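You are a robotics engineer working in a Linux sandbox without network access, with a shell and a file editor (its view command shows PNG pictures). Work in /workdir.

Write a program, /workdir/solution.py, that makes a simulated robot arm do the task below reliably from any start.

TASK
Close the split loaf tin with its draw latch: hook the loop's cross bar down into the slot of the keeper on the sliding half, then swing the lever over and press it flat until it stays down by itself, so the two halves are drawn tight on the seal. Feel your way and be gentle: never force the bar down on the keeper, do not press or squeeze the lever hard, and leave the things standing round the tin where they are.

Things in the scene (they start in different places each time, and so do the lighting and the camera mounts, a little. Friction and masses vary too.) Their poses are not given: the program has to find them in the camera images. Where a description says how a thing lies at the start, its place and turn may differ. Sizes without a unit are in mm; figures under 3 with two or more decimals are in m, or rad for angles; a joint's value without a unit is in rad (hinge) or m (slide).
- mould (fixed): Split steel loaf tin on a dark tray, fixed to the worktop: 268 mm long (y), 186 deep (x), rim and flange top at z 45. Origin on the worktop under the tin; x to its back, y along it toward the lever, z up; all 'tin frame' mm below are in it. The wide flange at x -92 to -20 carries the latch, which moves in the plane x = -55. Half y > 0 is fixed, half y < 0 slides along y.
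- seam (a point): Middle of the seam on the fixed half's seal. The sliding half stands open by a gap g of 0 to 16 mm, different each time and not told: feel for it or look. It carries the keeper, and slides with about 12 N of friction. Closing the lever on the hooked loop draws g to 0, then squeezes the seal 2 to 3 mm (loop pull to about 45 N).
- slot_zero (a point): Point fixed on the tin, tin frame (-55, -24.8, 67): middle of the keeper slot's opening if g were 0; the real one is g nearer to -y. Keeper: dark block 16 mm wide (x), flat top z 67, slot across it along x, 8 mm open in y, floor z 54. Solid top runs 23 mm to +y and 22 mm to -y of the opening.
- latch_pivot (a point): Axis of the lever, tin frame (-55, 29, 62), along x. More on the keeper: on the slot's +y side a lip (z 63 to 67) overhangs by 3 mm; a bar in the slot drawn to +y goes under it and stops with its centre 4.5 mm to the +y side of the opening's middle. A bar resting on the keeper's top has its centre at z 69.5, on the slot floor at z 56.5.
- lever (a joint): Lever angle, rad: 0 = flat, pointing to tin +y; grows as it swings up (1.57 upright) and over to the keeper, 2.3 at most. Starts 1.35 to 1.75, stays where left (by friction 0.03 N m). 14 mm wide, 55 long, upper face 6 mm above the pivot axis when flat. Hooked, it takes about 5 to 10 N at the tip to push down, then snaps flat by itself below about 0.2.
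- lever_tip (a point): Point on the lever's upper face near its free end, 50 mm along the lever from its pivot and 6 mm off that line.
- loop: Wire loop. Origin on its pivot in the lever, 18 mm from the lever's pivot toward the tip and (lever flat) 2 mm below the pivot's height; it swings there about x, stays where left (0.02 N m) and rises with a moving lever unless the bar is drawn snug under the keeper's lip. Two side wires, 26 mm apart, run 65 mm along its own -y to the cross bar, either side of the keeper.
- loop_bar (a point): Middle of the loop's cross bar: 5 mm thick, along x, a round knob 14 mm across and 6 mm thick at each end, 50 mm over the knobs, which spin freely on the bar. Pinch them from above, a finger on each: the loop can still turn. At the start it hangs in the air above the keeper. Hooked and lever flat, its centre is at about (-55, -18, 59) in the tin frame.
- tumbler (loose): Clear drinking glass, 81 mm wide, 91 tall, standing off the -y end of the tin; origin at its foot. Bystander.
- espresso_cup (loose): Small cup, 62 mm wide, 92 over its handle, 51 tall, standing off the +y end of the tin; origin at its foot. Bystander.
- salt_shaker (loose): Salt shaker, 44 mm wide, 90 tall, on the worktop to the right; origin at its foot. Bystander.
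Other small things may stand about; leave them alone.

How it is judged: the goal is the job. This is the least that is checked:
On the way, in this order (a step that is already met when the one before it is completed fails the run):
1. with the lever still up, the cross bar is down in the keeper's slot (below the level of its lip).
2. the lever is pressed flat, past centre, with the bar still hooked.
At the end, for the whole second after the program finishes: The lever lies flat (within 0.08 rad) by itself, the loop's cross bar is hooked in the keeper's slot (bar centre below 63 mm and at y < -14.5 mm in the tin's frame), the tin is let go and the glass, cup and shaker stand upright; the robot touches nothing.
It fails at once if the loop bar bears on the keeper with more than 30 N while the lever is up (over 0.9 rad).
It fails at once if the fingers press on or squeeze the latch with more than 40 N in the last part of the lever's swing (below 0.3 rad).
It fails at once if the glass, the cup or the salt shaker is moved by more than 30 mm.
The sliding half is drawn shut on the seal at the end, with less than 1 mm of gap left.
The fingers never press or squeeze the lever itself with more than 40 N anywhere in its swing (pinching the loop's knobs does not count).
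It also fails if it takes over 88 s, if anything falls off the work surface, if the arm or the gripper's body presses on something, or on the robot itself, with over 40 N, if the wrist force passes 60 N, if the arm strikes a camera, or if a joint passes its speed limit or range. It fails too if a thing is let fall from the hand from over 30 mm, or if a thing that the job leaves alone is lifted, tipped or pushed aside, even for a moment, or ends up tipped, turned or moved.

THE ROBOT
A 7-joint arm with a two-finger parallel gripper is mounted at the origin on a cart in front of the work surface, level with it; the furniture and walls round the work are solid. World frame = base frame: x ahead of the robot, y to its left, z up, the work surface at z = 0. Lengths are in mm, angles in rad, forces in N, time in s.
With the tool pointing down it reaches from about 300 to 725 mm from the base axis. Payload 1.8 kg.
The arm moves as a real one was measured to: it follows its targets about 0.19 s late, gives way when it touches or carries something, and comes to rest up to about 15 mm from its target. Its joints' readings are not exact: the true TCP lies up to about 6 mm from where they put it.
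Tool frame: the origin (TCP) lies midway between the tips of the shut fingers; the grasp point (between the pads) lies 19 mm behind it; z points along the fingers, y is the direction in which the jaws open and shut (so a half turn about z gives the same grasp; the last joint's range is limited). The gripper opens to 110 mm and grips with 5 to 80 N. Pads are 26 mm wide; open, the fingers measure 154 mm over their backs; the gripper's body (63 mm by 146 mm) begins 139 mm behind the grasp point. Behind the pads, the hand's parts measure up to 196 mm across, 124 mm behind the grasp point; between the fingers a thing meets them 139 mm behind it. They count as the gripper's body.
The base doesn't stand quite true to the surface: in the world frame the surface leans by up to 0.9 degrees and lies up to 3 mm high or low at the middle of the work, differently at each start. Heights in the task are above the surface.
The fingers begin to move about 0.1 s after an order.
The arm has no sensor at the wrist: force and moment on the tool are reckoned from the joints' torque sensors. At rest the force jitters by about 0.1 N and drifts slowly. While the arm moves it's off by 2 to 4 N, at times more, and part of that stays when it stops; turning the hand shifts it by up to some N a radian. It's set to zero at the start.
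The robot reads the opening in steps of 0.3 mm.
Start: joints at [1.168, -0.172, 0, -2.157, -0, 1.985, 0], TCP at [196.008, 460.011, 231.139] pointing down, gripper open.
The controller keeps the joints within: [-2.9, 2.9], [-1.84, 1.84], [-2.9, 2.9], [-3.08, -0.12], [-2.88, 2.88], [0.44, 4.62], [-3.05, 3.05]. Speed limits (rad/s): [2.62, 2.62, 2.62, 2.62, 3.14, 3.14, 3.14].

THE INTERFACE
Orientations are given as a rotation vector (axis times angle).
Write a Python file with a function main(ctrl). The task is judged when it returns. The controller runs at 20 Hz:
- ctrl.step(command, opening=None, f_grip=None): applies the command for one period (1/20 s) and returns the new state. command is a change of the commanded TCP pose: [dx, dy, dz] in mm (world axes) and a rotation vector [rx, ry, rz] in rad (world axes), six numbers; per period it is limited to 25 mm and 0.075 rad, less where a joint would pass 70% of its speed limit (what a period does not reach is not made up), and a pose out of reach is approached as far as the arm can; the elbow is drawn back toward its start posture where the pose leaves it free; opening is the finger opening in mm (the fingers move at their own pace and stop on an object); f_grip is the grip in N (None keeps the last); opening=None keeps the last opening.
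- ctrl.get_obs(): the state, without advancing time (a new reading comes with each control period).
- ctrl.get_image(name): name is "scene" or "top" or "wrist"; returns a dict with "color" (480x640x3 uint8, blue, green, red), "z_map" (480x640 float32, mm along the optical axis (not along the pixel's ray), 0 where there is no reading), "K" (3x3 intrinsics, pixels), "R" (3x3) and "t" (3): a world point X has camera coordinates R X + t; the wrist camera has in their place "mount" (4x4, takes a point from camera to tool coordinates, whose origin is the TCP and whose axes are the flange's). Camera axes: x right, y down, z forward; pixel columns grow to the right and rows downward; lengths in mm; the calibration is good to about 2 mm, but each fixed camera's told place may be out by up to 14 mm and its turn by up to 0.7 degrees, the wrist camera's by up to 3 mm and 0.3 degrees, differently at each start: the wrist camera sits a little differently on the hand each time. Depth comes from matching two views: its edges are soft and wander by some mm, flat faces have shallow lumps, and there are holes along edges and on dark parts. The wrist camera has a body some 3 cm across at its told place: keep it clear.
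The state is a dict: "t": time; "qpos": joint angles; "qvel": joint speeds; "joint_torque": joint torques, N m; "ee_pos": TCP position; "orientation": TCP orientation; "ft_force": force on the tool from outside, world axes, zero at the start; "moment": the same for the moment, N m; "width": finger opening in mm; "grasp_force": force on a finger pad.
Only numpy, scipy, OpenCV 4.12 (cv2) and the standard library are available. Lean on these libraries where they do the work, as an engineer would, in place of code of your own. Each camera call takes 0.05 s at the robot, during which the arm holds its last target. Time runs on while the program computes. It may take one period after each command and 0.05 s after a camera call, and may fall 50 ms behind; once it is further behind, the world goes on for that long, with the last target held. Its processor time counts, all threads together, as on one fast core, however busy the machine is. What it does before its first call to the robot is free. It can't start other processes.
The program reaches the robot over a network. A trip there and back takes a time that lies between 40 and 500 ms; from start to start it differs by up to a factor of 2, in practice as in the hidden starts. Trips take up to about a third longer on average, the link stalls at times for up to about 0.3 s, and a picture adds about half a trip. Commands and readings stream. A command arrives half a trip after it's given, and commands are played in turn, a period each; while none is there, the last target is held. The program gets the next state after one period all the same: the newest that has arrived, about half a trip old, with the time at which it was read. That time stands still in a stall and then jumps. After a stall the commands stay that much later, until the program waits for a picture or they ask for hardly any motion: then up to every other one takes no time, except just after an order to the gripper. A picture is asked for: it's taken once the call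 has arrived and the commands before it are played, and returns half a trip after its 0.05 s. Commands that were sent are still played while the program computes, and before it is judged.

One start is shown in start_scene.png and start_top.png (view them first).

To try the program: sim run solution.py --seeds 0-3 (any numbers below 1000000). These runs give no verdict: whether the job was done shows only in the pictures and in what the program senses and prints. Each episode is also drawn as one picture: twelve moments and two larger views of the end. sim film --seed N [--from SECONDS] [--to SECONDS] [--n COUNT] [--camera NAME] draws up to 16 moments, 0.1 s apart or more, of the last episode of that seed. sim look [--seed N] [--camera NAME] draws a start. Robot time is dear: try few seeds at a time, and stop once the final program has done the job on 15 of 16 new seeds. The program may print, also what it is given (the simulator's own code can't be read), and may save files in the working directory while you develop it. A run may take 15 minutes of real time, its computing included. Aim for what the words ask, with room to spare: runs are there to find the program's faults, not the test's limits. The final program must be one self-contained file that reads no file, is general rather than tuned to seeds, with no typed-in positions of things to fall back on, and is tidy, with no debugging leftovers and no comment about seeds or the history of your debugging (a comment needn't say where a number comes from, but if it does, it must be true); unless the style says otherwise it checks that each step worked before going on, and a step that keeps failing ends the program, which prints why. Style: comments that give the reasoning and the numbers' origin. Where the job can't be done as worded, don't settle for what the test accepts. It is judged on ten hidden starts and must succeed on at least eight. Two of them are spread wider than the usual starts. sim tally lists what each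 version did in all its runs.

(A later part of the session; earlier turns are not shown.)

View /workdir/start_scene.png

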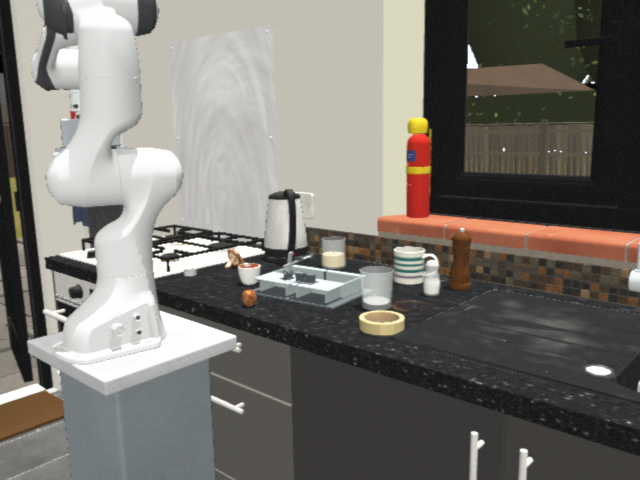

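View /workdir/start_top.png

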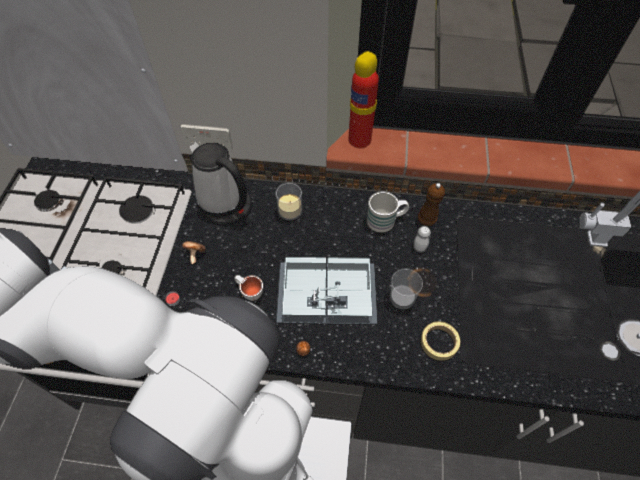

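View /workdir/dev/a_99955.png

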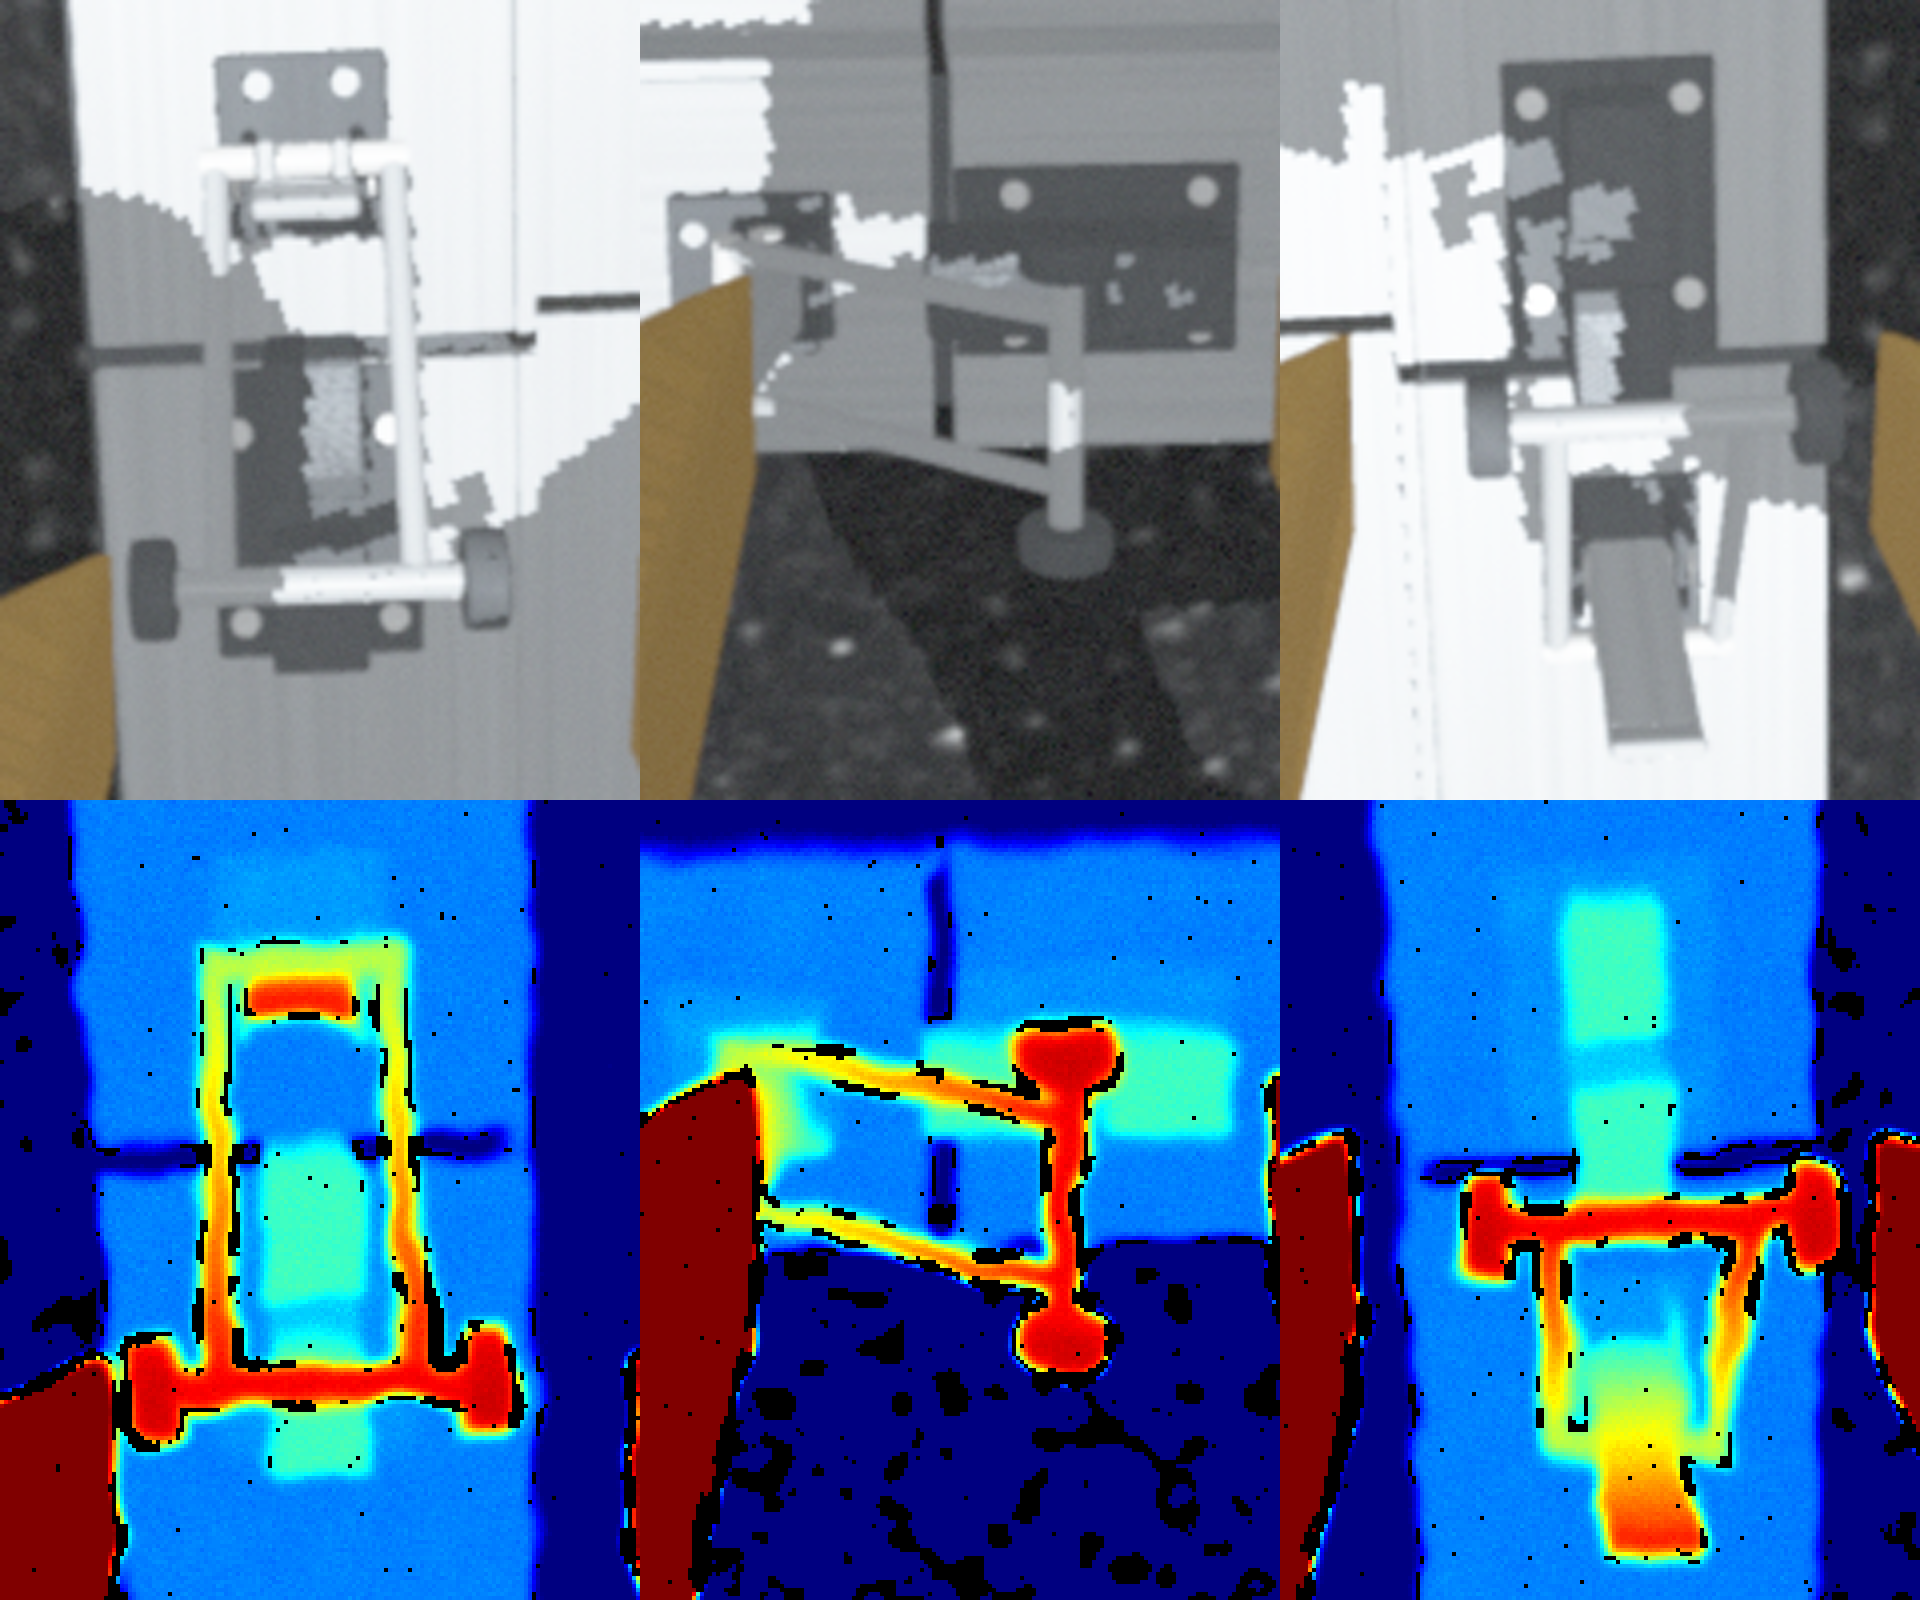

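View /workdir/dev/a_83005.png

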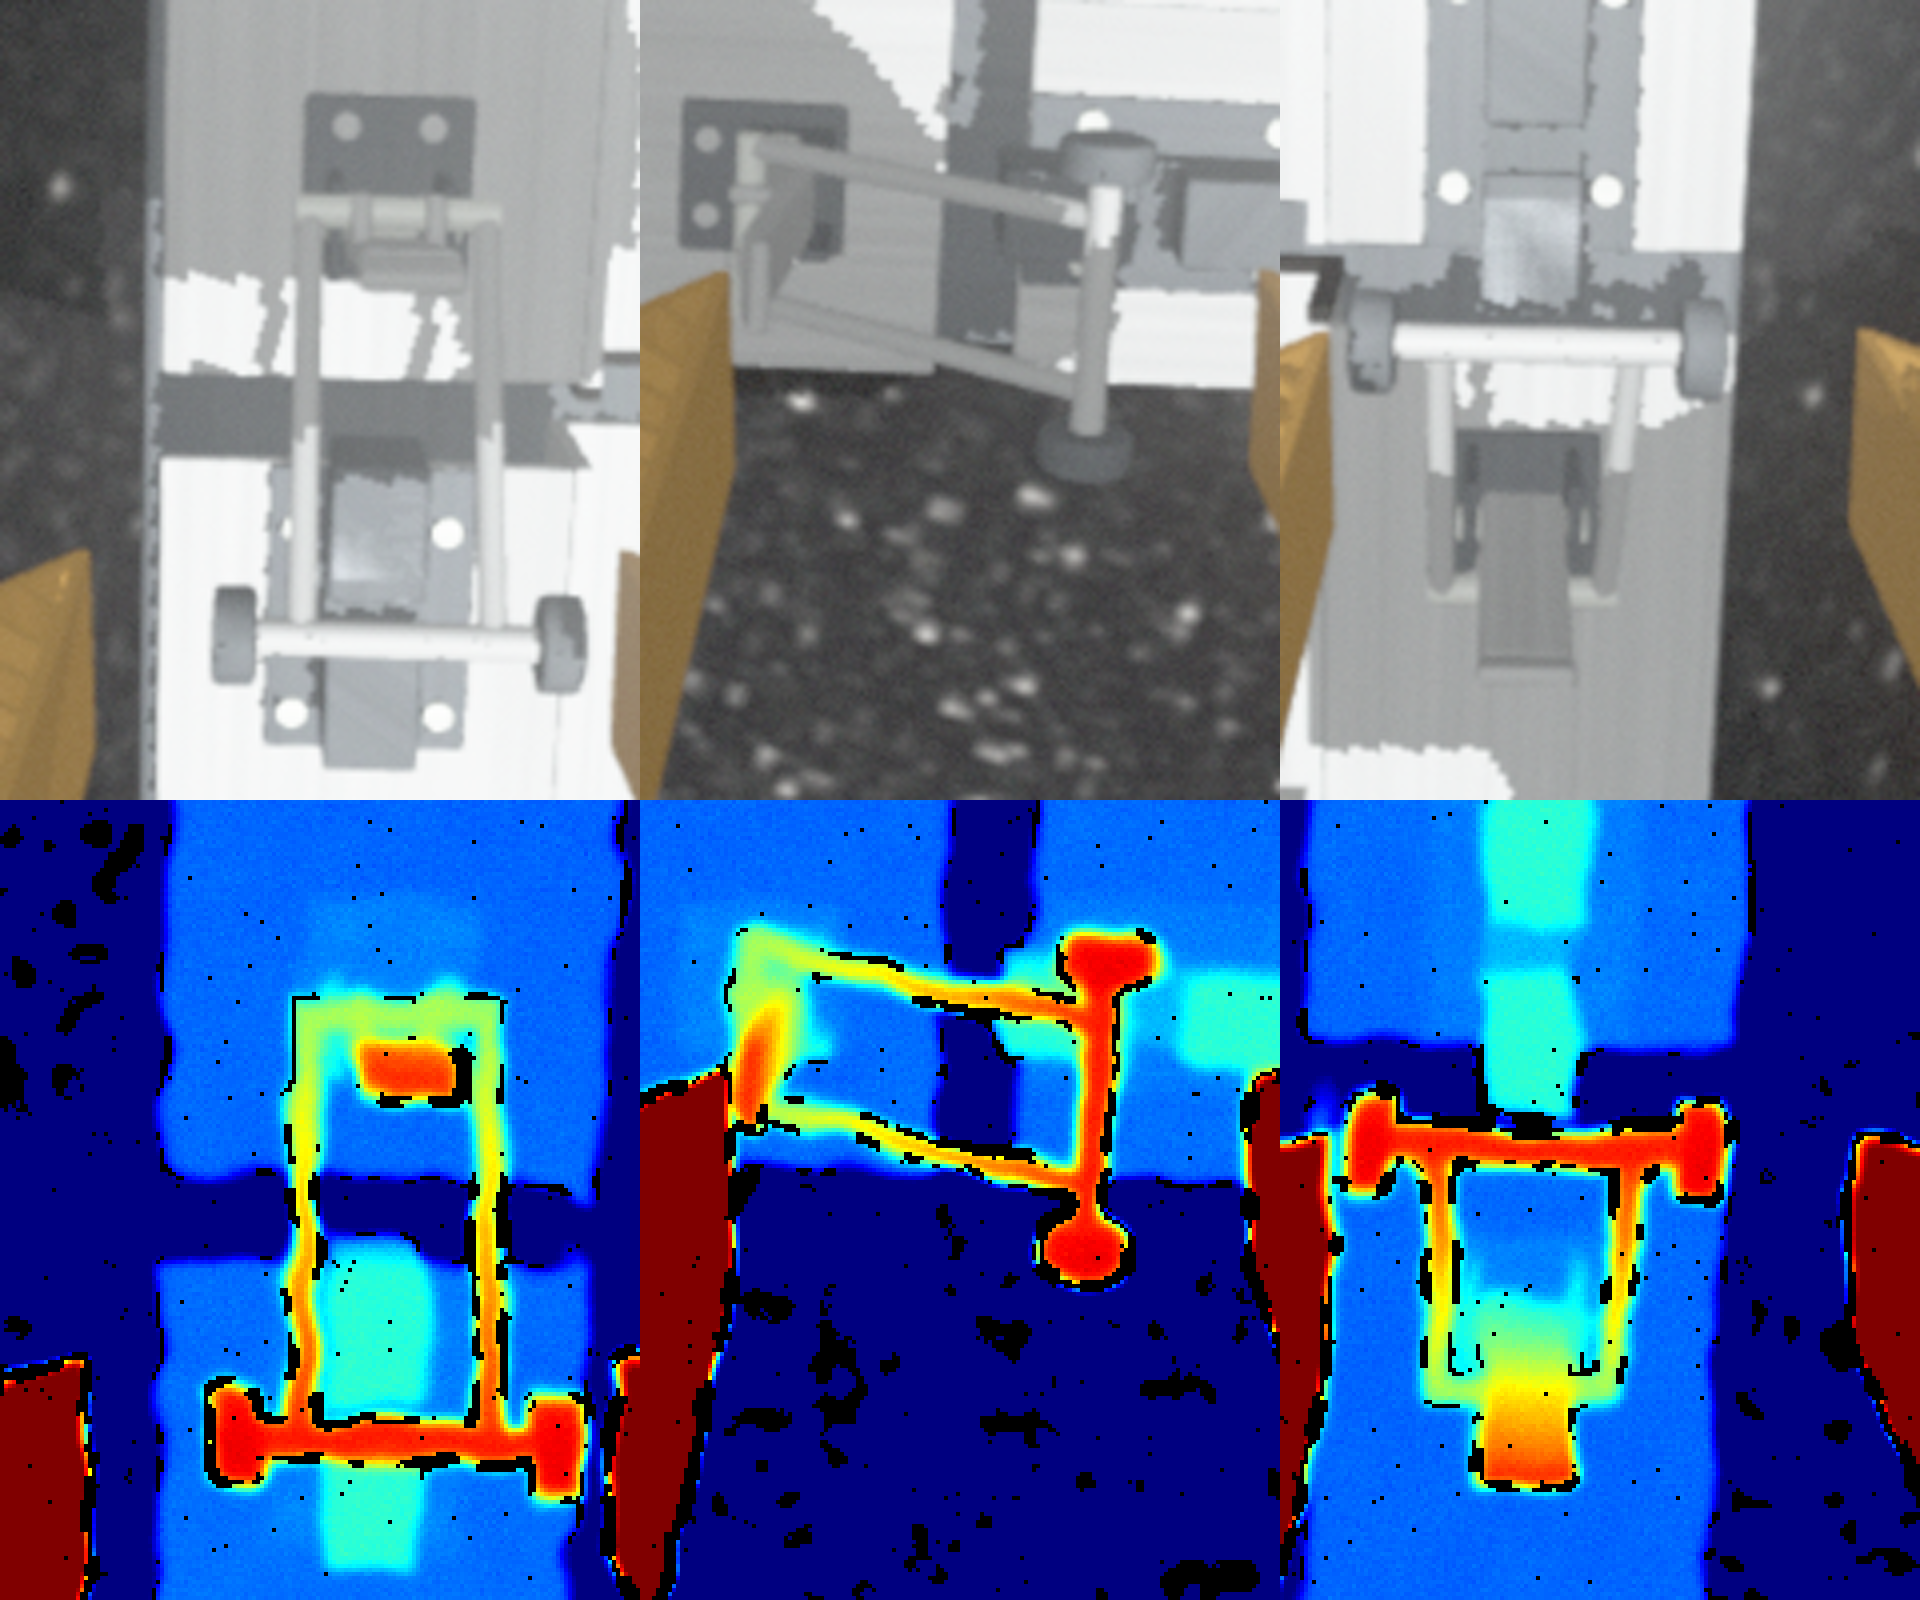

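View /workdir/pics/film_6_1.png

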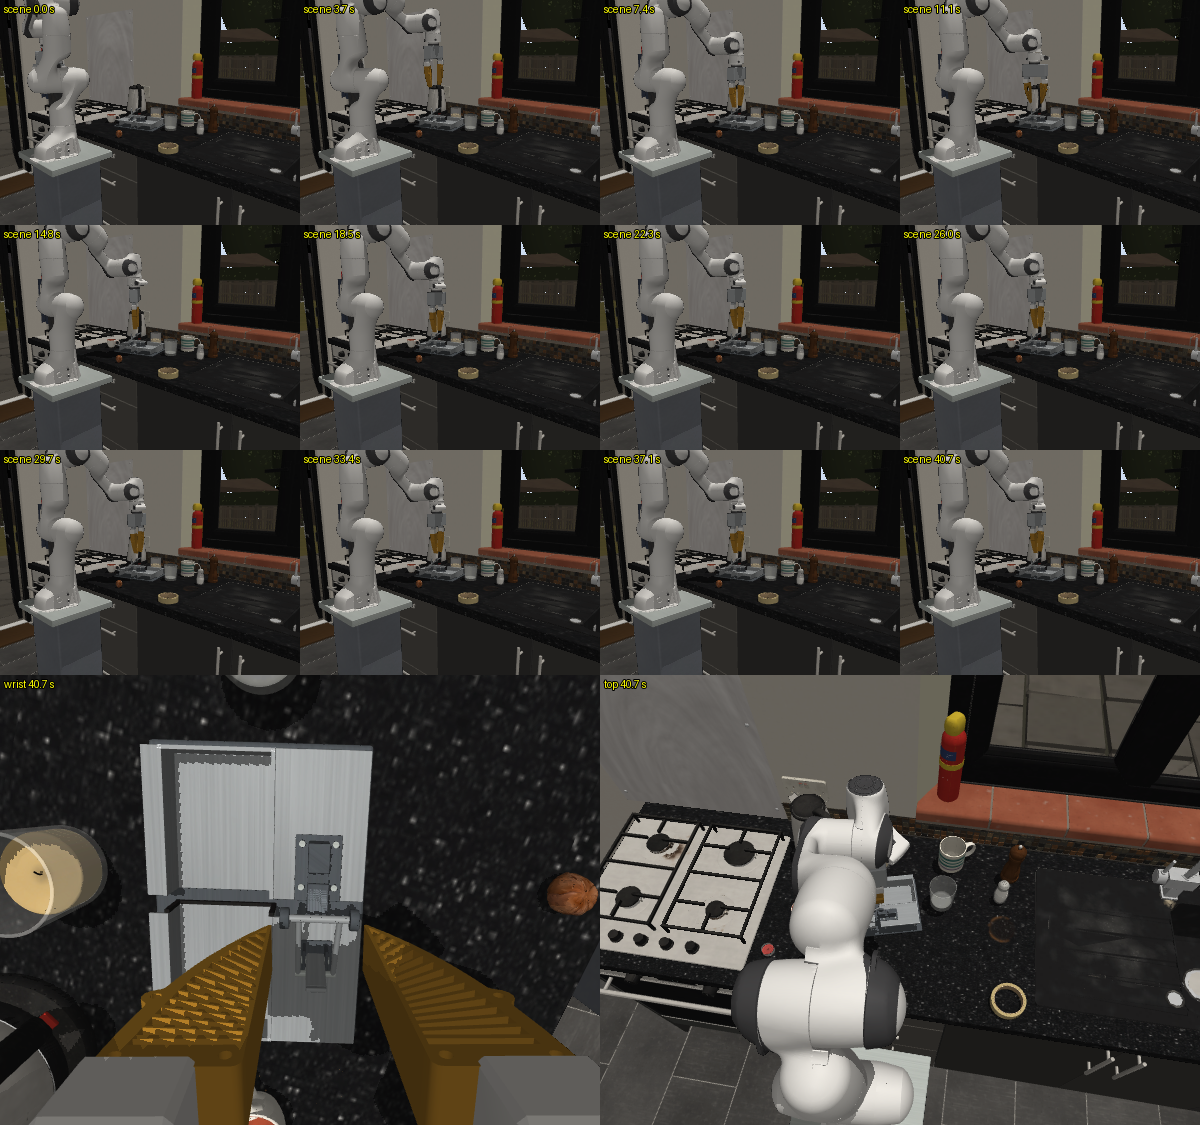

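```bash
cd /workdir; cat > dev/kin.py <<'E'
import numpy as np
from scipy.spatial.transform import Rotation as Rot
DH=[(0,333,0),(0,0,-np.pi/2),(0,316,np.pi/2),(82.5,0,np.pi/2),(-82.5,384,-np.pi/2),(0,0,np.pi/2),(88,0,np.pi/2)]
def frames(q):
    T=np.eye(4);out=[]
    for (a,d,al),t in zip(DH,q):
        ca,sa,c,s=np.cos(al),np.sin(al),np.cos(t),np.sin(t)
        T=T@np.array([[c,-s,0,a],[s*ca,c*ca,-sa,-sa*d],[s*sa,c*sa,ca,ca*d],[0,0,0,1]]);out.append(T)
    return out
def jac(q,p):
    F=frames(q);return np.array([np.r_[np.cross(T[:3,2],p-T[:3,3]),T[:3,2]] for T in F]).T
if __name__=="__main__":
    import pickle,cv2
    np.set_printoptions(linewidth=200,suppress=True,precision=2)
    L=pickle.load(open('dev/e1_99955.pkl','rb'))['log']
    for l in L[::200]:
        T=frames(l[14:21])[-1];print(np.linalg.inv(T)@np.r_[l[4:7],1])
    for l in L[200::8]:
        J=jac(l[14:21],l[4:7]);e=np.r_[l[4:7]-l[1:4],l[10:13]]
        print('%.2f'%l[0],l[1:4],e[:3],e[3:]*1e3,np.linalg.pinv(J)@e*1e3,(l[14:21]-L[-1,14:21])*1e3)
E
python3 dev/kin.py
```

```text
[ -0.   -0.  348.3   1. ]
[ -0.   -0.  348.3   1. ]
[ -0.    0.  348.3   1. ]
[ -0.    0.  348.3   1. ]
11.12 [ 494.01 -124.53  160.  ] [ 5.25 -6.25 -5.91] [-18.42 -13.1   64.3 ] [  0.08  10.36  -2.12  -9.09 -16.97  37.44 -56.04] [   60.75    11.39   -35.25    -4.43    -6.08    17.57 -1607.67]
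11.54 [ 494.01 -124.53  160.  ] [ 5.32 -6.06 -5.38] [-17.96 -13.53  22.67] [ -1.02   9.99  -0.51  -7.96 -17.09  35.65 -13.87] [   56.87    10.81   -31.11    -3.65    -5.5     16.2  -1566.14]
12.20 [ 494.01 -124.53  160.  ] [ 5.29 -6.08 -5.4 ] [-17.82 -13.51  21.2 ] [ -1.11  10.03  -0.52  -7.96 -16.98  35.61 -12.57] [   53.69    10.84   -28.09    -3.66    -5.09    16.17 -1565.07]
12.57 [ 494.01 -124.53  160.  ] [ 5.29 -6.09 -5.38] [-18.24 -12.89  95.54] [  1.13   9.55  -3.16  -8.6  -16.3   36.32 -87.71] [   52.75    10.81   -27.22    -3.66    -4.9     16.17 -1560.79]
12.99 [ 494.01 -124.53  160.  ] [ 5.26 -6.1  -5.4 ] [-18.73 -11.91 199.19] [   4.24    8.97   -6.86   -9.43  -15.31   37.16 -192.53] [   47.87    10.83   -22.52    -3.66    -4.29    16.1  -1459.9 ]
13.40 [ 494.01 -124.53  160.  ] [ 5.19 -6.13 -5.4 ] [-19.01 -11.18 261.55] [   6.09    8.61   -9.09   -9.91  -14.84   37.48 -255.55] [   39.62    10.82   -14.48    -3.65    -3.54    15.89 -1238.53]
13.80 [ 494.01 -124.53  160.  ] [ 5.05 -6.19 -5.44] [-18.98 -10.6  293.99] [   6.99    8.46  -10.31  -10.16  -14.56   37.43 -288.5 ] [  30.34   10.83   -5.54   -3.67   -2.62   15.59 -955.16]
14.19 [ 494.01 -124.53  160.  ] [ 4.92 -6.22 -5.46] [-18.68 -10.41 287.54] [   6.72    8.49  -10.17  -10.08  -14.55   37.   -282.19] [  21.43   10.81    3.06   -3.66   -1.69   15.24 -647.57]
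14.58 [ 494.01 -124.53  160.  ] [ 4.79 -6.2  -5.51] [-18.09 -10.55 238.37] [   5.19    8.8    -8.49   -9.67  -14.82   36.2  -232.73] [  14.28   10.84   10.     -3.66   -0.86   14.89 -358.76]
14.99 [ 494.01 -124.53  160.  ] [ 4.68 -6.2  -5.52] [-17.24 -11.22 136.25] [   2.04    9.33   -5.     -8.86  -15.44   35.01 -129.93] [  10.02   10.81   14.07   -3.66   -0.28   14.58 -125.5 ]
15.41 [ 494.01 -124.53  160.  ] [ 4.62 -6.16 -5.55] [-16.48 -11.92  32.32] [ -1.13   9.92  -1.4   -8.02 -16.08  33.89 -25.21] [ 9.54 10.83 14.53 -3.65 -0.13 14.38 -9.9 ]
15.80 [ 494.01 -124.53  160.  ] [ 4.6  -6.13 -5.57] [-16.31 -11.93  21.96] [ -1.44   9.99  -1.04  -7.95 -16.04  33.72 -14.82] [ 9.54 10.84 14.53 -3.66 -0.02 14.31  0.41]
16.40 [ 491.01 -133.77  143.8 ] [ 7.6   3.13 10.64] [-16.3  -11.93  21.5 ] [  7.43  -7.93   9.01  16.02 -14.73  -8.38   3.29] [ 9.56 10.84 14.53 -3.65 -0.01 14.3   0.87]
16.87 [ 489.38 -138.79  135.  ] [ 1.07  2.79 11.3 ] [-11.73   3.21   7.25] [  5.31 -13.47   7.3   15.61 -13.98 -29.28  13.22] [  1.6   16.27   8.12 -15.92  -0.01  16.27   0.88]
17.25 [ 489.38 -138.79  135.  ] [-3.86 -1.65  1.62] [-7.94 14.94 -2.93] [ -0.09  -0.57   1.43   6.68 -14.19 -19.62  12.65] [ -4.34  29.65   2.8  -24.29  -0.01  25.77  -0.  ]
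17.92 [ 489.38 -138.79  160.  ] [ -3.77  -1.69 -23.35] [-8.01 14.68 -2.96] [ -0.22  32.86   1.37 -23.95 -15.07  44.71  13.74] [ -4.35  29.64   2.79 -24.28  -0.01  26.02  -0.01]
18.31 [ 489.38 -138.79  160.  ] [ 4.76 -4.13 -7.  ] [-15.08  -9.93  -3.19] [ -0.44  13.03   1.68  -7.75 -14.96  34.28  13.45] [-4.33 11.42  2.8  -6.41 -0.01 15.54 -0.01]
18.70 [ 489.38 -138.79  160.  ] [ 4.96 -4.23 -3.43] [-16.1  -13.32  -3.3 ] [ -0.54   6.07   1.77  -6.96 -14.9   30.07  13.37] [-4.35  4.57  2.79 -5.43 -0.   11.25  0.  ]
19.11 [ 489.38 -138.79  160.  ] [ 4.95 -4.22 -3.44] [-16.09 -13.27  -3.28] [ -0.54   6.07   1.77  -6.96 -14.91  30.03  13.37] [-4.35  4.58  2.81 -5.44 -0.01 11.22  0.  ]
19.81 [ 489.38 -138.79  160.  ] [ 4.94 -4.23 -3.44] [-16.1  -13.27  -3.3 ] [ -0.55   6.07   1.76  -6.95 -14.91  30.01  13.37] [-4.35  4.58  2.79 -5.43 -0.02 11.2   0.01]
20.18 [ 489.38 -138.79  160.  ] [ 4.95 -4.22 -3.44] [-16.1  -13.27  -3.27] [ -0.54   6.08   1.77  -6.95 -14.91  30.02  13.36] [-4.34  4.59  2.8  -5.42 -0.02 11.21 -0.01]
20.59 [ 489.38 -138.79  160.  ] [ 4.94 -4.22 -3.44] [-16.08 -13.27  -3.28] [ -0.54   6.08   1.77  -6.96 -14.9   30.02  13.36] [-4.33  4.59  2.79 -5.43 -0.   11.21 -0.01]
21.02 [ 489.38 -138.79  160.  ] [ 4.94 -4.23 -3.44] [-16.11 -13.27  -3.29] [ -0.54   6.07   1.77  -6.96 -14.92  30.02  13.37] [-4.36  4.58  2.8  -5.43 -0.03 11.21  0.  ]
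21.38 [ 489.38 -138.79  160.  ] [ 4.95 -4.23 -3.44] [-16.1  -13.28  -3.29] [ -0.54   6.08   1.77  -6.94 -14.92  30.02  13.37] [-4.35  4.58  2.79 -5.41 -0.02 11.2   0.  ]
21.82 [ 489.38 -138.79  160.  ] [ 4.94 -4.22 -3.45] [-16.09 -13.26  -3.3 ] [ -0.54   6.08   1.77  -6.96 -14.91  30.02  13.38] [-4.35  4.58  2.79 -5.44 -0.01 11.2   0.01]
22.48 [ 492.38 -138.79  160.  ] [ 1.94 -4.23 -3.45] [-16.09 -13.25  -3.31] [ -1.28  -2.27   0.9  -16.66 -14.92  31.37  11.81] [-4.35  4.59  2.79 -5.43 -0.01 11.2   0.01]
22.88 [ 492.38 -138.79  160.  ] [ 1.95 -4.23 -3.44] [-16.09 -13.27  -3.29] [ -1.28  -2.28   0.91 -16.65 -14.92  31.38  11.8 ] [-4.35  4.58  2.79 -5.43 -0.01 11.21  0.  ]
23.28 [ 492.38 -138.79  160.  ] [ 1.94 -4.22 -3.45] [-16.08 -13.25  -3.29] [ -1.27  -2.29   0.91 -16.67 -14.91  31.38  11.8 ] [-4.35  4.57  2.8  -5.45 -0.   11.2  -0.  ]
23.68 [ 493.15 -138.79  160.  ] [ 1.16 -4.23 -3.46] [-16.1  -13.25  -3.29] [ -1.47  -4.44   0.68 -19.2  -14.95  31.76  11.39] [-4.34  4.59  2.78 -5.46 -0.03 11.23  0.  ]
24.06 [ 495.38 -138.79  160.  ] [-0.25 -4.46 -2.67] [-16.55 -14.88  -3.31] [ -2.02 -10.65   0.04 -24.69 -14.95  32.75  10.23] [-4.34  4.58  2.78 -3.74 -0.02 11.19  0.02]
24.46 [ 495.38 -138.79  160.  ] [ 0.67 -4.71 -1.79] [-17.06 -16.75  -3.31] [ -2.01 -10.65   0.05 -22.8  -14.93  32.79  10.22] [-4.35  4.58  2.81 -1.82 -0.   11.21  0.01]
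24.88 [ 495.38 -138.79  160.  ] [ 0.66 -4.72 -1.8 ] [-17.07 -16.72  -3.33] [ -2.02 -10.66   0.04 -22.83 -14.94  32.78  10.22] [-4.35  4.57  2.78 -1.84 -0.02 11.2   0.01]
25.27 [ 492.38 -138.79  160.  ] [ 3.67 -4.72 -1.78] [-17.07 -16.75  -3.31] [ -1.28  -2.3    0.9  -13.09 -14.93  31.42  11.77] [-4.35  4.57  2.79 -1.81 -0.02 11.19 -0.01]
25.68 [ 492.38 -138.79  160.  ] [ 3.26 -4.61 -1.9 ] [-16.76 -15.58  -3.33] [ -1.28  -2.32   0.9  -13.1  -14.92  30.19  11.77] [-4.36  4.57  2.79 -1.82 -0.02  9.99  0.  ]
26.06 [ 492.38 -138.79  160.  ] [ 3.27 -4.59 -1.9 ] [-16.76 -15.58  -3.3 ] [ -1.26  -2.31   0.92 -13.09 -14.92  30.19  11.77] [-4.34  4.57  2.81 -1.81 -0.02  9.99  0.  ]
26.47 [ 489.38 -138.79  160.  ] [ 6.26 -4.6  -1.91] [-16.74 -15.55  -3.31] [ -0.54   6.07   1.77  -3.39 -14.9   28.82  13.34] [-4.33  4.59  2.79 -1.82 -0.01  9.98  0.  ]
26.88 [ 489.38 -138.79  160.  ] [ 5.66 -4.44 -2.07] [-16.27 -13.82  -3.34] [ -0.54   6.03   1.76  -3.37 -14.87  26.97  13.32] [-4.35  4.58  2.79 -1.8  -0.01  8.16  0.  ]
27.28 [ 489.38 -138.79  160.  ] [ 5.63 -4.43 -2.1 ] [-16.24 -13.73  -3.34] [ -0.54   6.05   1.76  -3.39 -14.86  26.91  13.32] [-4.35  4.6   2.79 -1.83 -0.    8.1  -0.  ]
27.68 [ 489.38 -138.79  160.  ] [ 5.64 -4.44 -2.06] [-16.27 -13.78  -3.34] [ -0.54   6.01   1.77  -3.37 -14.88  26.91  13.32] [-4.34  4.56  2.79 -1.8  -0.02  8.1   0.01]
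28.07 [ 489.38 -135.79  160.  ] [ 5.54 -7.42 -2.12] [-16.19 -13.49  -3.34] [ -3.15   8.41  -1.25  -0.67 -15.05  26.38   7.8 ] [-4.35  4.6   2.78 -1.82 -0.02  7.86 -0.01]
28.42 [ 489.38 -135.79  160.  ] [ 5.46 -7.39 -2.13] [-16.12 -13.26  -3.34] [ -3.15   8.38  -1.25  -0.67 -15.04  26.1    7.79] [-4.36  4.58  2.79 -1.82 -0.01  7.59 -0.02]
28.88 [ 489.38 -135.79  160.  ] [ 5.46 -7.38 -2.13] [-16.11 -13.26  -3.34] [ -3.14   8.38  -1.24  -0.67 -15.03  26.1    7.8 ] [-4.34  4.58  2.79 -1.82 -0.    7.59  0.  ]
29.27 [ 489.38 -132.79  160.  ] [  5.45 -10.39  -2.13] [-16.12 -13.25  -3.34] [ -5.75  10.73  -4.26   2.04 -15.22  25.8    2.29] [-4.35  4.58  2.78 -1.82 -0.01  7.58 -0.  ]
29.68 [ 489.38 -132.79  160.  ] [ 5.9  -8.19 -2.18] [-15.95 -12.79   0.97] [ -3.62  10.66  -2.12   1.96 -15.05  25.26   2.14] [-0.04  4.58  2.82 -1.83 -0.    7.07  0.02]
30.08 [ 489.38 -132.79  160.  ] [ 5.91 -8.17 -2.17] [-15.96 -12.8    1.05] [ -3.59  10.65  -2.09   1.98 -15.06  25.25   2.11] [ 0.    4.57  2.83 -1.81 -0.01  7.07 -0.  ]
30.48 [ 489.38 -135.01  160.  ] [ 5.91 -5.93 -2.19] [-15.95 -12.78   1.06] [ -1.65   8.94   0.15  -0.02 -14.92  25.48   6.21] [ 0.02  4.58  2.83 -1.83 -0.    7.07  0.  ]
30.88 [ 489.38 -135.79  160.  ] [ 5.91 -5.17 -2.18] [-15.96 -12.79   1.02] [ -0.98   8.35   0.92  -0.7  -14.88  25.55   7.66] [ 0.02  4.59  2.81 -1.81 -0.01  7.08  0.03]
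31.28 [ 489.38 -135.79  160.  ] [ 5.91 -5.18 -2.18] [-15.96 -12.79   1.02] [ -1.     8.35   0.9   -0.71 -14.88  25.56   7.64] [-0.01  4.59  2.81 -1.82 -0.01  7.09  0.  ]
31.68 [ 489.38 -135.79  160.  ] [ 5.91 -5.17 -2.18] [-15.96 -12.79   1.05] [ -0.98   8.34   0.91  -0.71 -14.88  25.56   7.63] [ 0.01  4.58  2.82 -1.83 -0.01  7.08 -0.  ]
32.06 [ 489.38 -138.79  160.  ] [ 5.91 -2.17 -2.19] [-15.95 -12.78   1.04] [  1.62   6.03   3.93  -3.39 -14.7   25.85  13.15] [ 0.01  4.58  2.82 -1.83 -0.01  7.08  0.  ]
32.48 [ 489.38 -138.79  160.  ] [ 5.53 -3.5  -2.19] [-15.76 -12.82  -1.73] [  0.26   6.03   2.52  -3.38 -14.51  25.87  13.04] [ 0.01  4.6   0.05 -1.82  0.    7.08 -0.  ]
32.88 [ 489.38 -138.79  160.  ] [ 5.52 -3.54 -2.18] [-15.77 -12.83  -1.79] [  0.23   6.02   2.49  -3.38 -14.52  25.86  13.05] [-0.    4.58 -0.01 -1.81 -0.01  7.07  0.01]
33.27 [ 489.38 -138.79  163.  ] [ 5.52 -3.54 -5.18] [-15.78 -12.82  -1.78] [  0.22   9.6    2.48  -7.48 -14.62  33.54  13.17] [-0.    4.58  0.   -1.81 -0.03  7.06  0.01]
33.67 [ 489.38 -138.79  163.  ] [ 5.27 -3.45 -5.25] [-15.57 -12.09  -1.78] [  0.23   9.6    2.49  -7.49 -14.59  32.79  13.16] [ 0.02  4.59 -0.   -1.82 -0.01  6.32  0.01]
34.08 [ 489.38 -138.79  163.  ] [ 5.27 -3.47 -5.25] [-15.57 -12.1   -1.8 ] [  0.22   9.59   2.48  -7.49 -14.6   32.79  13.15] [ 0.01  4.58 -0.02 -1.82 -0.02  6.32  0.01]
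34.39 [ 489.38 -138.79  163.78] [ 5.27 -3.46 -6.03] [-15.58 -12.1   -1.78] [  0.22  10.51   2.48  -8.55 -14.63  34.77  13.18] [-0.    4.58  0.   -1.82 -0.02  6.31 -0.  ]
34.88 [ 489.38 -138.79  166.  ] [ 4.81 -3.34 -7.6 ] [-15.3  -11.06  -1.82] [  0.2   11.93   2.5  -10.95 -14.63  37.52  13.23] [ 0.01  3.4  -0.   -1.13  0.    3.37  0.01]
35.28 [ 489.38 -138.79  166.  ] [ 4.79 -3.35 -5.66] [-15.65 -12.18  -1.85] [  0.16   8.43   2.55  -9.96 -14.59  34.2   13.16] [ 0.01 -0.    0.   -0.01 -0.01  0.03  0.  ]
35.68 [ 489.38 -138.79  166.  ] [ 4.79 -3.35 -5.65] [-15.65 -12.17  -1.87] [  0.16   8.44   2.55  -9.93 -14.59  34.17  13.18] [ 0.01  0.01 -0.    0.01 -0.01  0.    0.02]
36.08 [ 489.38 -138.79  163.  ] [ 4.78 -3.34 -2.67] [-15.63 -12.13  -1.86] [  0.18   4.93   2.56  -5.78 -14.49  26.47  13.05] [ 0.02  0.02 -0.01 -0.    0.   -0.01  0.01]
36.48 [ 489.38 -138.79  163.  ] [ 4.78 -3.35 -2.66] [-15.65 -12.13  -1.86] [  0.17   4.92   2.55  -5.79 -14.52  26.47  13.05] [ 0.    0.01 -0.   -0.01 -0.02 -0.01  0.  ]
36.88 [ 489.38 -138.79  163.  ] [ 4.78 -3.36 -2.66] [-15.65 -12.14  -1.84] [  0.17   4.92   2.55  -5.79 -14.52  26.48  13.03] [ 0.    0.01 -0.01 -0.01 -0.02 -0.   -0.01]
37.27 [ 489.38 -138.79  160.  ] [ 4.77 -3.36  0.34] [-15.64 -12.13  -1.87] [  0.18   1.39   2.55  -1.63 -14.42  18.76  12.93] [ 0.01  0.   -0.02 -0.01 -0.01 -0.02  0.  ]
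37.66 [ 489.38 -138.79  160.  ] [ 4.78 -3.34  0.34] [-15.64 -12.14  -1.84] [  0.2    1.38   2.56  -1.62 -14.42  18.78  12.92] [ 0.    0.    0.01 -0.01 -0.   -0.01 -0.01]
38.08 [ 489.38 -138.79  160.  ] [ 4.78 -3.35  0.34] [-15.64 -12.13  -1.86] [  0.19   1.39   2.56  -1.62 -14.42  18.77  12.92] [ 0.01  0.01 -0.01 -0.   -0.01 -0.02 -0.01]
38.48 [ 489.38 -138.79  160.  ] [ 4.79 -3.35  0.35] [-15.64 -12.16  -1.87] [  0.19   1.38   2.56  -1.62 -14.41  18.79  12.92] [0. 0. 0. 0. 0. 0. 0.]
```

```bash
cd /workdir; cat > dev/id.py <<'E'
import numpy as np,pickle,sys
sys.path.insert(0,'dev')
from kin import *
np.set_printoptions(linewidth=200,suppress=True,precision=2)
Kq=np.diag([40,30,50,25,35,25,10.]);Kx=np.diag([400e-6]*3+[15]*3)
def stiff(q):
    F=frames(q);J=jac(q,F[-1][:3,3]+107*F[-1][:3,2]);return Kq+J.T@Kx@J
if __name__=="__main__":
  for f in ['99955','83005']:
    L=pickle.load(open(f'dev/e1_{f}.pkl','rb'))['log']
    last=None
    for i in range(230,len(L)-1):
        still=lambda i:np.abs(L[i-10:i+1,1:4]-L[i,1:4]).max()<1e-6 and np.abs(L[i-4:i+1,14:21]-L[i,14:21]).max()<2e-4
        if still(i) and (not still(i+1)):
            l=L[i];q=l[14:21];J=jac(q,l[4:7]);e=-np.r_[l[4:7]-l[1:4],l[10:13]]
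            eq=np.linalg.solve(np.vstack([J,np.eye(7)[2]]),np.r_[e,-q[2]])
            if last is not None: print('%.1f'%l[0],' '.join('%6.2f%s'%(t,'+' if d>2e-4 else '-' if d<-2e-4 else ' ') for t,d in zip(stiff(q)@eq,q-last)))
            last=q
    C=J@np.linalg.inv(stiff(q))@J.T;print(C[:3,:3]/1e3, C[3:,:3])
E
python3 dev/id.py
cat > dev/v4.py <<'E'
import numpy as np,pickle,cv2
d=pickle.load(open('dev/e1_99955.pkl','rb'))
a,b=d['ims'][6]['z_map'],d['ims'][7]['z_map']
f=lambda z:cv2.applyColorMap(np.clip((z-280)*2,0,255).astype(np.uint8),2)
df=np.where((a>0)&(b>0),a-b,0)
cv2.imwrite('dev/a.png',np.hstack([f(a),f(b),cv2.applyColorMap(np.clip(df*30+128,0,255).astype(np.uint8),2)]))
E
python3 dev/v4.py
```

View /workdir/dev/a.png

```text
23.6   0.38   -0.37   -0.05    0.92    0.64   -0.86   -0.17 
24.1   0.61    0.13    0.12    1.20+   0.65   -0.85   -0.15 
25.0   0.61    0.32    0.12    0.92+   0.65   -0.93   -0.15 
26.3   0.38   -0.04   -0.05    0.43    0.64   -0.96-  -0.17 
27.7   0.15   -0.42   -0.22   -0.03    0.63   -0.96-  -0.18 
29.0   0.97   -0.54    0.37   -0.15    0.67   -0.96-  -0.12 
30.4   1.09+  -0.64    0.45   -0.28    0.71   -0.96-  -0.00 
31.7   0.27   -0.55   -0.15   -0.13    0.67   -0.93   -0.06 
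33.1  -0.20   -0.45   -0.26-   0.01    0.63   -0.91   -0.16 
34.4  -0.20   -1.20   -0.26    0.69    0.63   -0.96-  -0.16 
35.8  -0.20   -1.23-  -0.26    0.88+   0.63   -0.96-  -0.16 
37.1  -0.20   -0.52   -0.26    0.24    0.63   -0.87   -0.16 
[[ 3.2  -0.06  0.85]
 [-0.06  2.96 -0.25]
 [ 0.85 -0.25  1.96]] [[-0.81  3.93 -0.88]
 [-6.67  0.79 -2.94]
 [ 0.21  0.43  0.03]]
24.3   0.09   -0.33    0.09    0.88    0.68   -0.88   -0.19 
25.6   0.02    0.40    0.04    0.87+   0.68   -0.95   -0.19 
26.9   0.09    0.02    0.09    0.38    0.68   -0.97-  -0.19 
28.3   0.16   -0.38    0.14   -0.11    0.68   -0.97-  -0.19 
29.6   1.01   -0.35    0.77   -0.05    0.72   -0.96   -0.13 
31.0   1.25+  -0.32    0.64+  -0.00    0.77   -0.95    0.00 
32.4   0.40   -0.35    0.01   -0.05    0.73   -0.96   -0.06 
33.7  -0.06   -0.37   -0.06-  -0.11    0.69   -0.97   -0.16 
35.1  -0.06   -1.16   -0.06    0.61    0.69   -0.97-  -0.16 
36.4  -0.05   -1.23-  -0.06    0.84+   0.69   -0.97-  -0.17 
37.7  -0.05   -0.51   -0.05    0.20    0.69   -0.88   -0.16 
[[3.22 0.03 0.87]
 [0.03 2.99 0.06]
 [0.87 0.06 1.97]] [[ 0.28  3.78  0.2 ]
 [-6.87 -0.3  -3.04]
 [ 0.05  0.47  0.03]]
```

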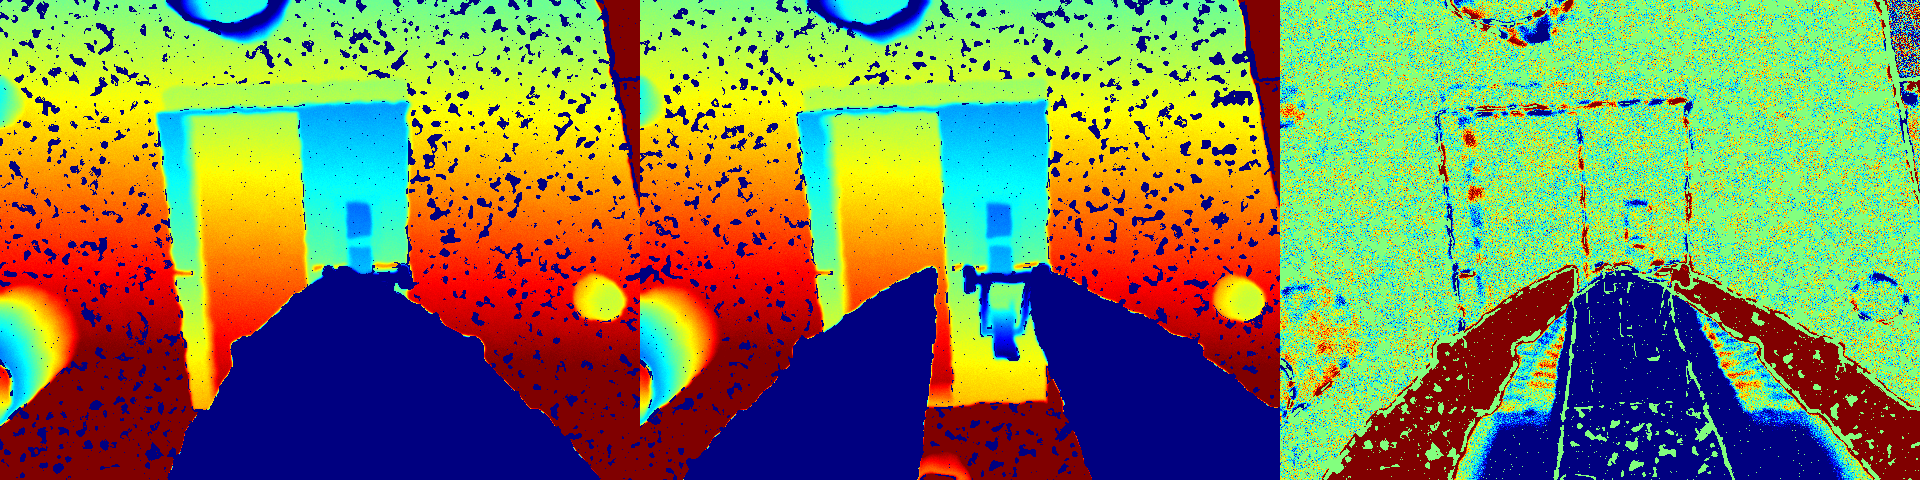

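```bash
cd /workdir; (sed '/^def main/,$d' dev/ex1.py; sed '/^if __name__/,$d' dev/kin.py; cat <<'E'
Kq=np.diag([40,30,50,25,35,25,10.]);Kx=np.diag([400e-6]*3+[15]*3)
def stiff(q):
    F=frames(q);J=jac(q,F[-1][:3,3]+107*F[-1][:3,2]);return Kq+J.T@Kx@J
def main(ctrl):
    np.set_printoptions(linewidth=200,suppress=True,precision=2)
    a=Arm(ctrl);top=ctrl.get_image('top')
    (sc,x,y,yaw),c=find_tin(top);print(sc,x,y,yaw,c)
    Rt=Rot.from_euler('z',yaw);T=lambda *p:Rt.apply(p)+[x,y,0]
    ims=[]
    def snap(n,k=3):
        a.wait(1)
        for _ in range(k):
            im=ctrl.get_image('wrist');im['o']=ctrl.get_obs();im['n']=n;ims.append(im)
    a.move(T(-55,-40,240),down(yaw-np.pi/2),v=300,w=1.1)
    a.move(T(-55,-40,170));snap('K170')
    a.move(T(-55,-40,145),opening=70);snap('K145')
    a.move(T(-55,-40,170));a.wait(3)
    p0,r0=a.p,a.r;idx=[0,1,3,4,5,6]
    for s in ([1,1,1,1,1,1],[-1,-1,-1,-1,-1,-1],[1,-1,1,-1,1,-1],[-1,1,-1,1,-1,1],[1,1,-1,-1,1,1],[-1,-1,1,1,-1,-1],[1,-1,-1,1,1,-1],[-1,1,1,-1,-1,1]):
        q0=a.o['qpos'];J=jac(q0,p0);K=stiff(q0)
        d=np.zeros(7);d[idx]=np.linalg.solve(K[np.ix_(idx,idx)],np.array(s)*[1.2,1.2,.9,.9,.9,.3]*1.3)+np.array(s)*.005
        dx=J@d;a.move(p0+dx[:3],Rot.from_rotvec(dx[3:])*r0,v=40,w=.1);a.wait(1.5)
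        l=a.log[-1];q=l[14:21];J=jac(q,l[4:7]);e=-np.r_[l[4:7]-l[1:4],l[10:13]]
        eq=np.linalg.solve(np.vstack([J,np.eye(7)[2]]),np.r_[e,-q[2]])
        print('%.1f'%l[0],' '.join('%6.2f%s'%(t,'+' if d>2e-4 else '-' if d<-2e-4 else ' ') for t,d in zip(stiff(q)@eq,q-q0)),l[7:10],q[2]*1e3)
    print(a.o['joint_torque'],q)
    pickle.dump(dict(ims=ims,log=np.array(a.log),tin=(x,y,yaw),top=top),open(f"/workdir/dev/e2_{int(abs(top['t'][0]*1000))%100000}.pkl",'wb'))
E
) > dev/ex2.py; sim run dev/ex2.py --seeds 2-4
```

```text
seed 2: ran (36.69 s, 0.14 s of it while the program computed)
  peaks (forces smoothed over 0.04 s; joint_speed as a share of its limit): {'wrist_N': 1.5, 'joint_speed': 0.18}
  printed:
    0.4253648 597.5 -47.5 -0.24434609527920614 [0.01 0.01 4.4 ]
    15.2  -0.67-   0.70+   1.20+   1.00+   0.96+   0.27    0.46+ [-2.17  0.99 -1.34] -21.77728275918364
    18.4  -0.78-  -1.32-   1.07+  -0.66-  -0.78-  -0.95-  -0.23- [-3.33  0.72 -1.03] -20.56926247934099
    21.2   0.99-  -0.60-   0.46+   0.99+  -0.78    0.63+  -0.03- [-4.11  0.8  -2.09] 3.441045725487479
    24.6  -0.58-   0.66+   0.15-  -0.58-   0.96+  -0.96-   0.45+ [-4.09  0.54  1.89] -7.791352685795278
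    27.4   1.35+   0.66+   0.28+  -0.64-  -0.76-   0.63+   0.45+ [-3.7  -1.2  -0.31] 8.113234568559237
    29.9  -0.67-  -1.07-   0.35-   0.84+   0.99+  -0.95-  -0.25- [-1.84 -0.47  0.85] -9.762261603318523
    32.2   1.25+  -1.34-   0.32+  -0.66-   0.92+   0.63+  -0.08- [-2.73  0.22 -0.35] 8.14454058815961
    35.2  -0.61-   0.67+   0.03-   1.00+  -0.80-  -0.96-   0.47+ [-2.71 -0.42 -0.88] -7.524981221961514
    [ -0.68 -31.94  -0.35  25.88   0.1    1.8    0.42] [-0.14  0.01 -0.01 -2.11 -0.01  2.11  1.68]
seed 3: ran (35.52 s, 0.07 s of it while the program computed)
  peaks (forces smoothed over 0.04 s; joint_speed as a share of its limit): {'wrist_N': 1.52, 'joint_speed': 0.18}
  printed:
    0.39225304 602.5 -17.5 0.03490658503988659 [  0.01  -0.   -10.83]
    14.1  -0.70-   0.73+   1.25+   0.96+   0.95+   0.26    0.47+ [-2.79 -2.56 -2.64] -22.56597746481308
    17.4  -0.78-  -1.30-   1.11+  -0.71-  -0.78-  -0.95-  -0.23- [-1.94 -3.51 -0.83] -21.192528146213938
    20.1   0.96-  -0.57-   0.51+   0.94+  -0.76-   0.62+  -0.03  [-1.24 -2.9  -1.94] 2.420224106503253
    23.5  -0.54-   0.68+   0.17-  -0.63-   0.97+  -0.97-   0.45+ [-0.68 -2.72 -0.71] -7.528192204353459
    26.3   1.29+   0.69+   0.34+  -0.68-  -0.74-   0.63+   0.45+ [-2.21 -1.73 -1.91] 6.721562815309213
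    28.8  -0.59-  -1.06-   0.31-   0.79+   0.99+  -0.96-  -0.25- [-2.42 -4.32 -3.36] -8.369231147206436
    31.1   1.21+  -1.33-   0.18+  -0.70-   0.94+   0.61+  -0.07- [-1.04 -3.28 -0.58] 9.718817894894169
    34.0  -0.64-   0.69+   0.08-   0.96+  -0.80-  -0.97-   0.47+ [-1.78 -3.02 -0.82] -8.498571501964237
    [  0.98 -33.9    1.33  25.73   0.27   1.81   0.35] [-0.11  0.05 -0.01 -2.06 -0.01  2.1   1.43]
seed 4: ran (36.73 s, 0.11 s of it while the program computed)
  peaks (forces smoothed over 0.04 s; joint_speed as a share of its limit): {'wrist_N': 1.51, 'joint_speed': 0.19}
  printed:
    0.46408585 532.5 -82.5 -0.3141592653589793 [-0.01 -0.    0.98]
    15.2  -0.59-   0.59+   1.19+   0.98+   1.02+   0.27    0.18  [8.04 5.49 0.48] -20.88739719802431
    18.4  -0.78-  -1.25-   1.13   -0.68-  -0.67-  -0.94-  -0.24- [7.9  5.1  0.36] -20.70933632887186
    21.2   1.05-  -0.57-   0.17+   0.97+  -0.59    0.63+   0.01- [ 6.52  6.42 -0.15] 7.504207210112283
    24.5  -0.74-   0.56+   0.14-  -0.57    1.02+  -0.96-   0.44+ [6.74 4.54 1.48] -9.424973430933685
    27.3   1.58    0.57+  -0.03+  -0.65-  -0.86-   0.64+   0.47+ [7.81 6.59 0.61] 13.94053271119469
    29.8  -0.57+  -1.08-   0.58-   0.83+   1.09+  -0.95-  -0.27- [ 6.68  4.93 -0.18] -12.16128601845262
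    32.2   1.02+  -1.29-   0.39+  -0.67-   0.89+   0.62+  -0.06- [ 6.14  4.32 -1.27] 4.083234662820978
    35.2  -0.47-   0.57+  -0.17-   0.99+  -0.79-  -0.96-   0.46+ [7.65 5.14 0.18] -2.934450354093099
    [ -3.29 -24.76  -3.05  22.3   -1.46  -0.01  -0.18] [-0.23 -0.16 -0.   -2.31 -0.01  2.14  1.67]
seed 2 drawn, picture: /workdir/pics/film_9_2.png
seed 3 drawn, picture: /workdir/pics/film_9_3.png
seed 4 drawn, picture: /workdir/pics/film_9_4.png
3 run
```

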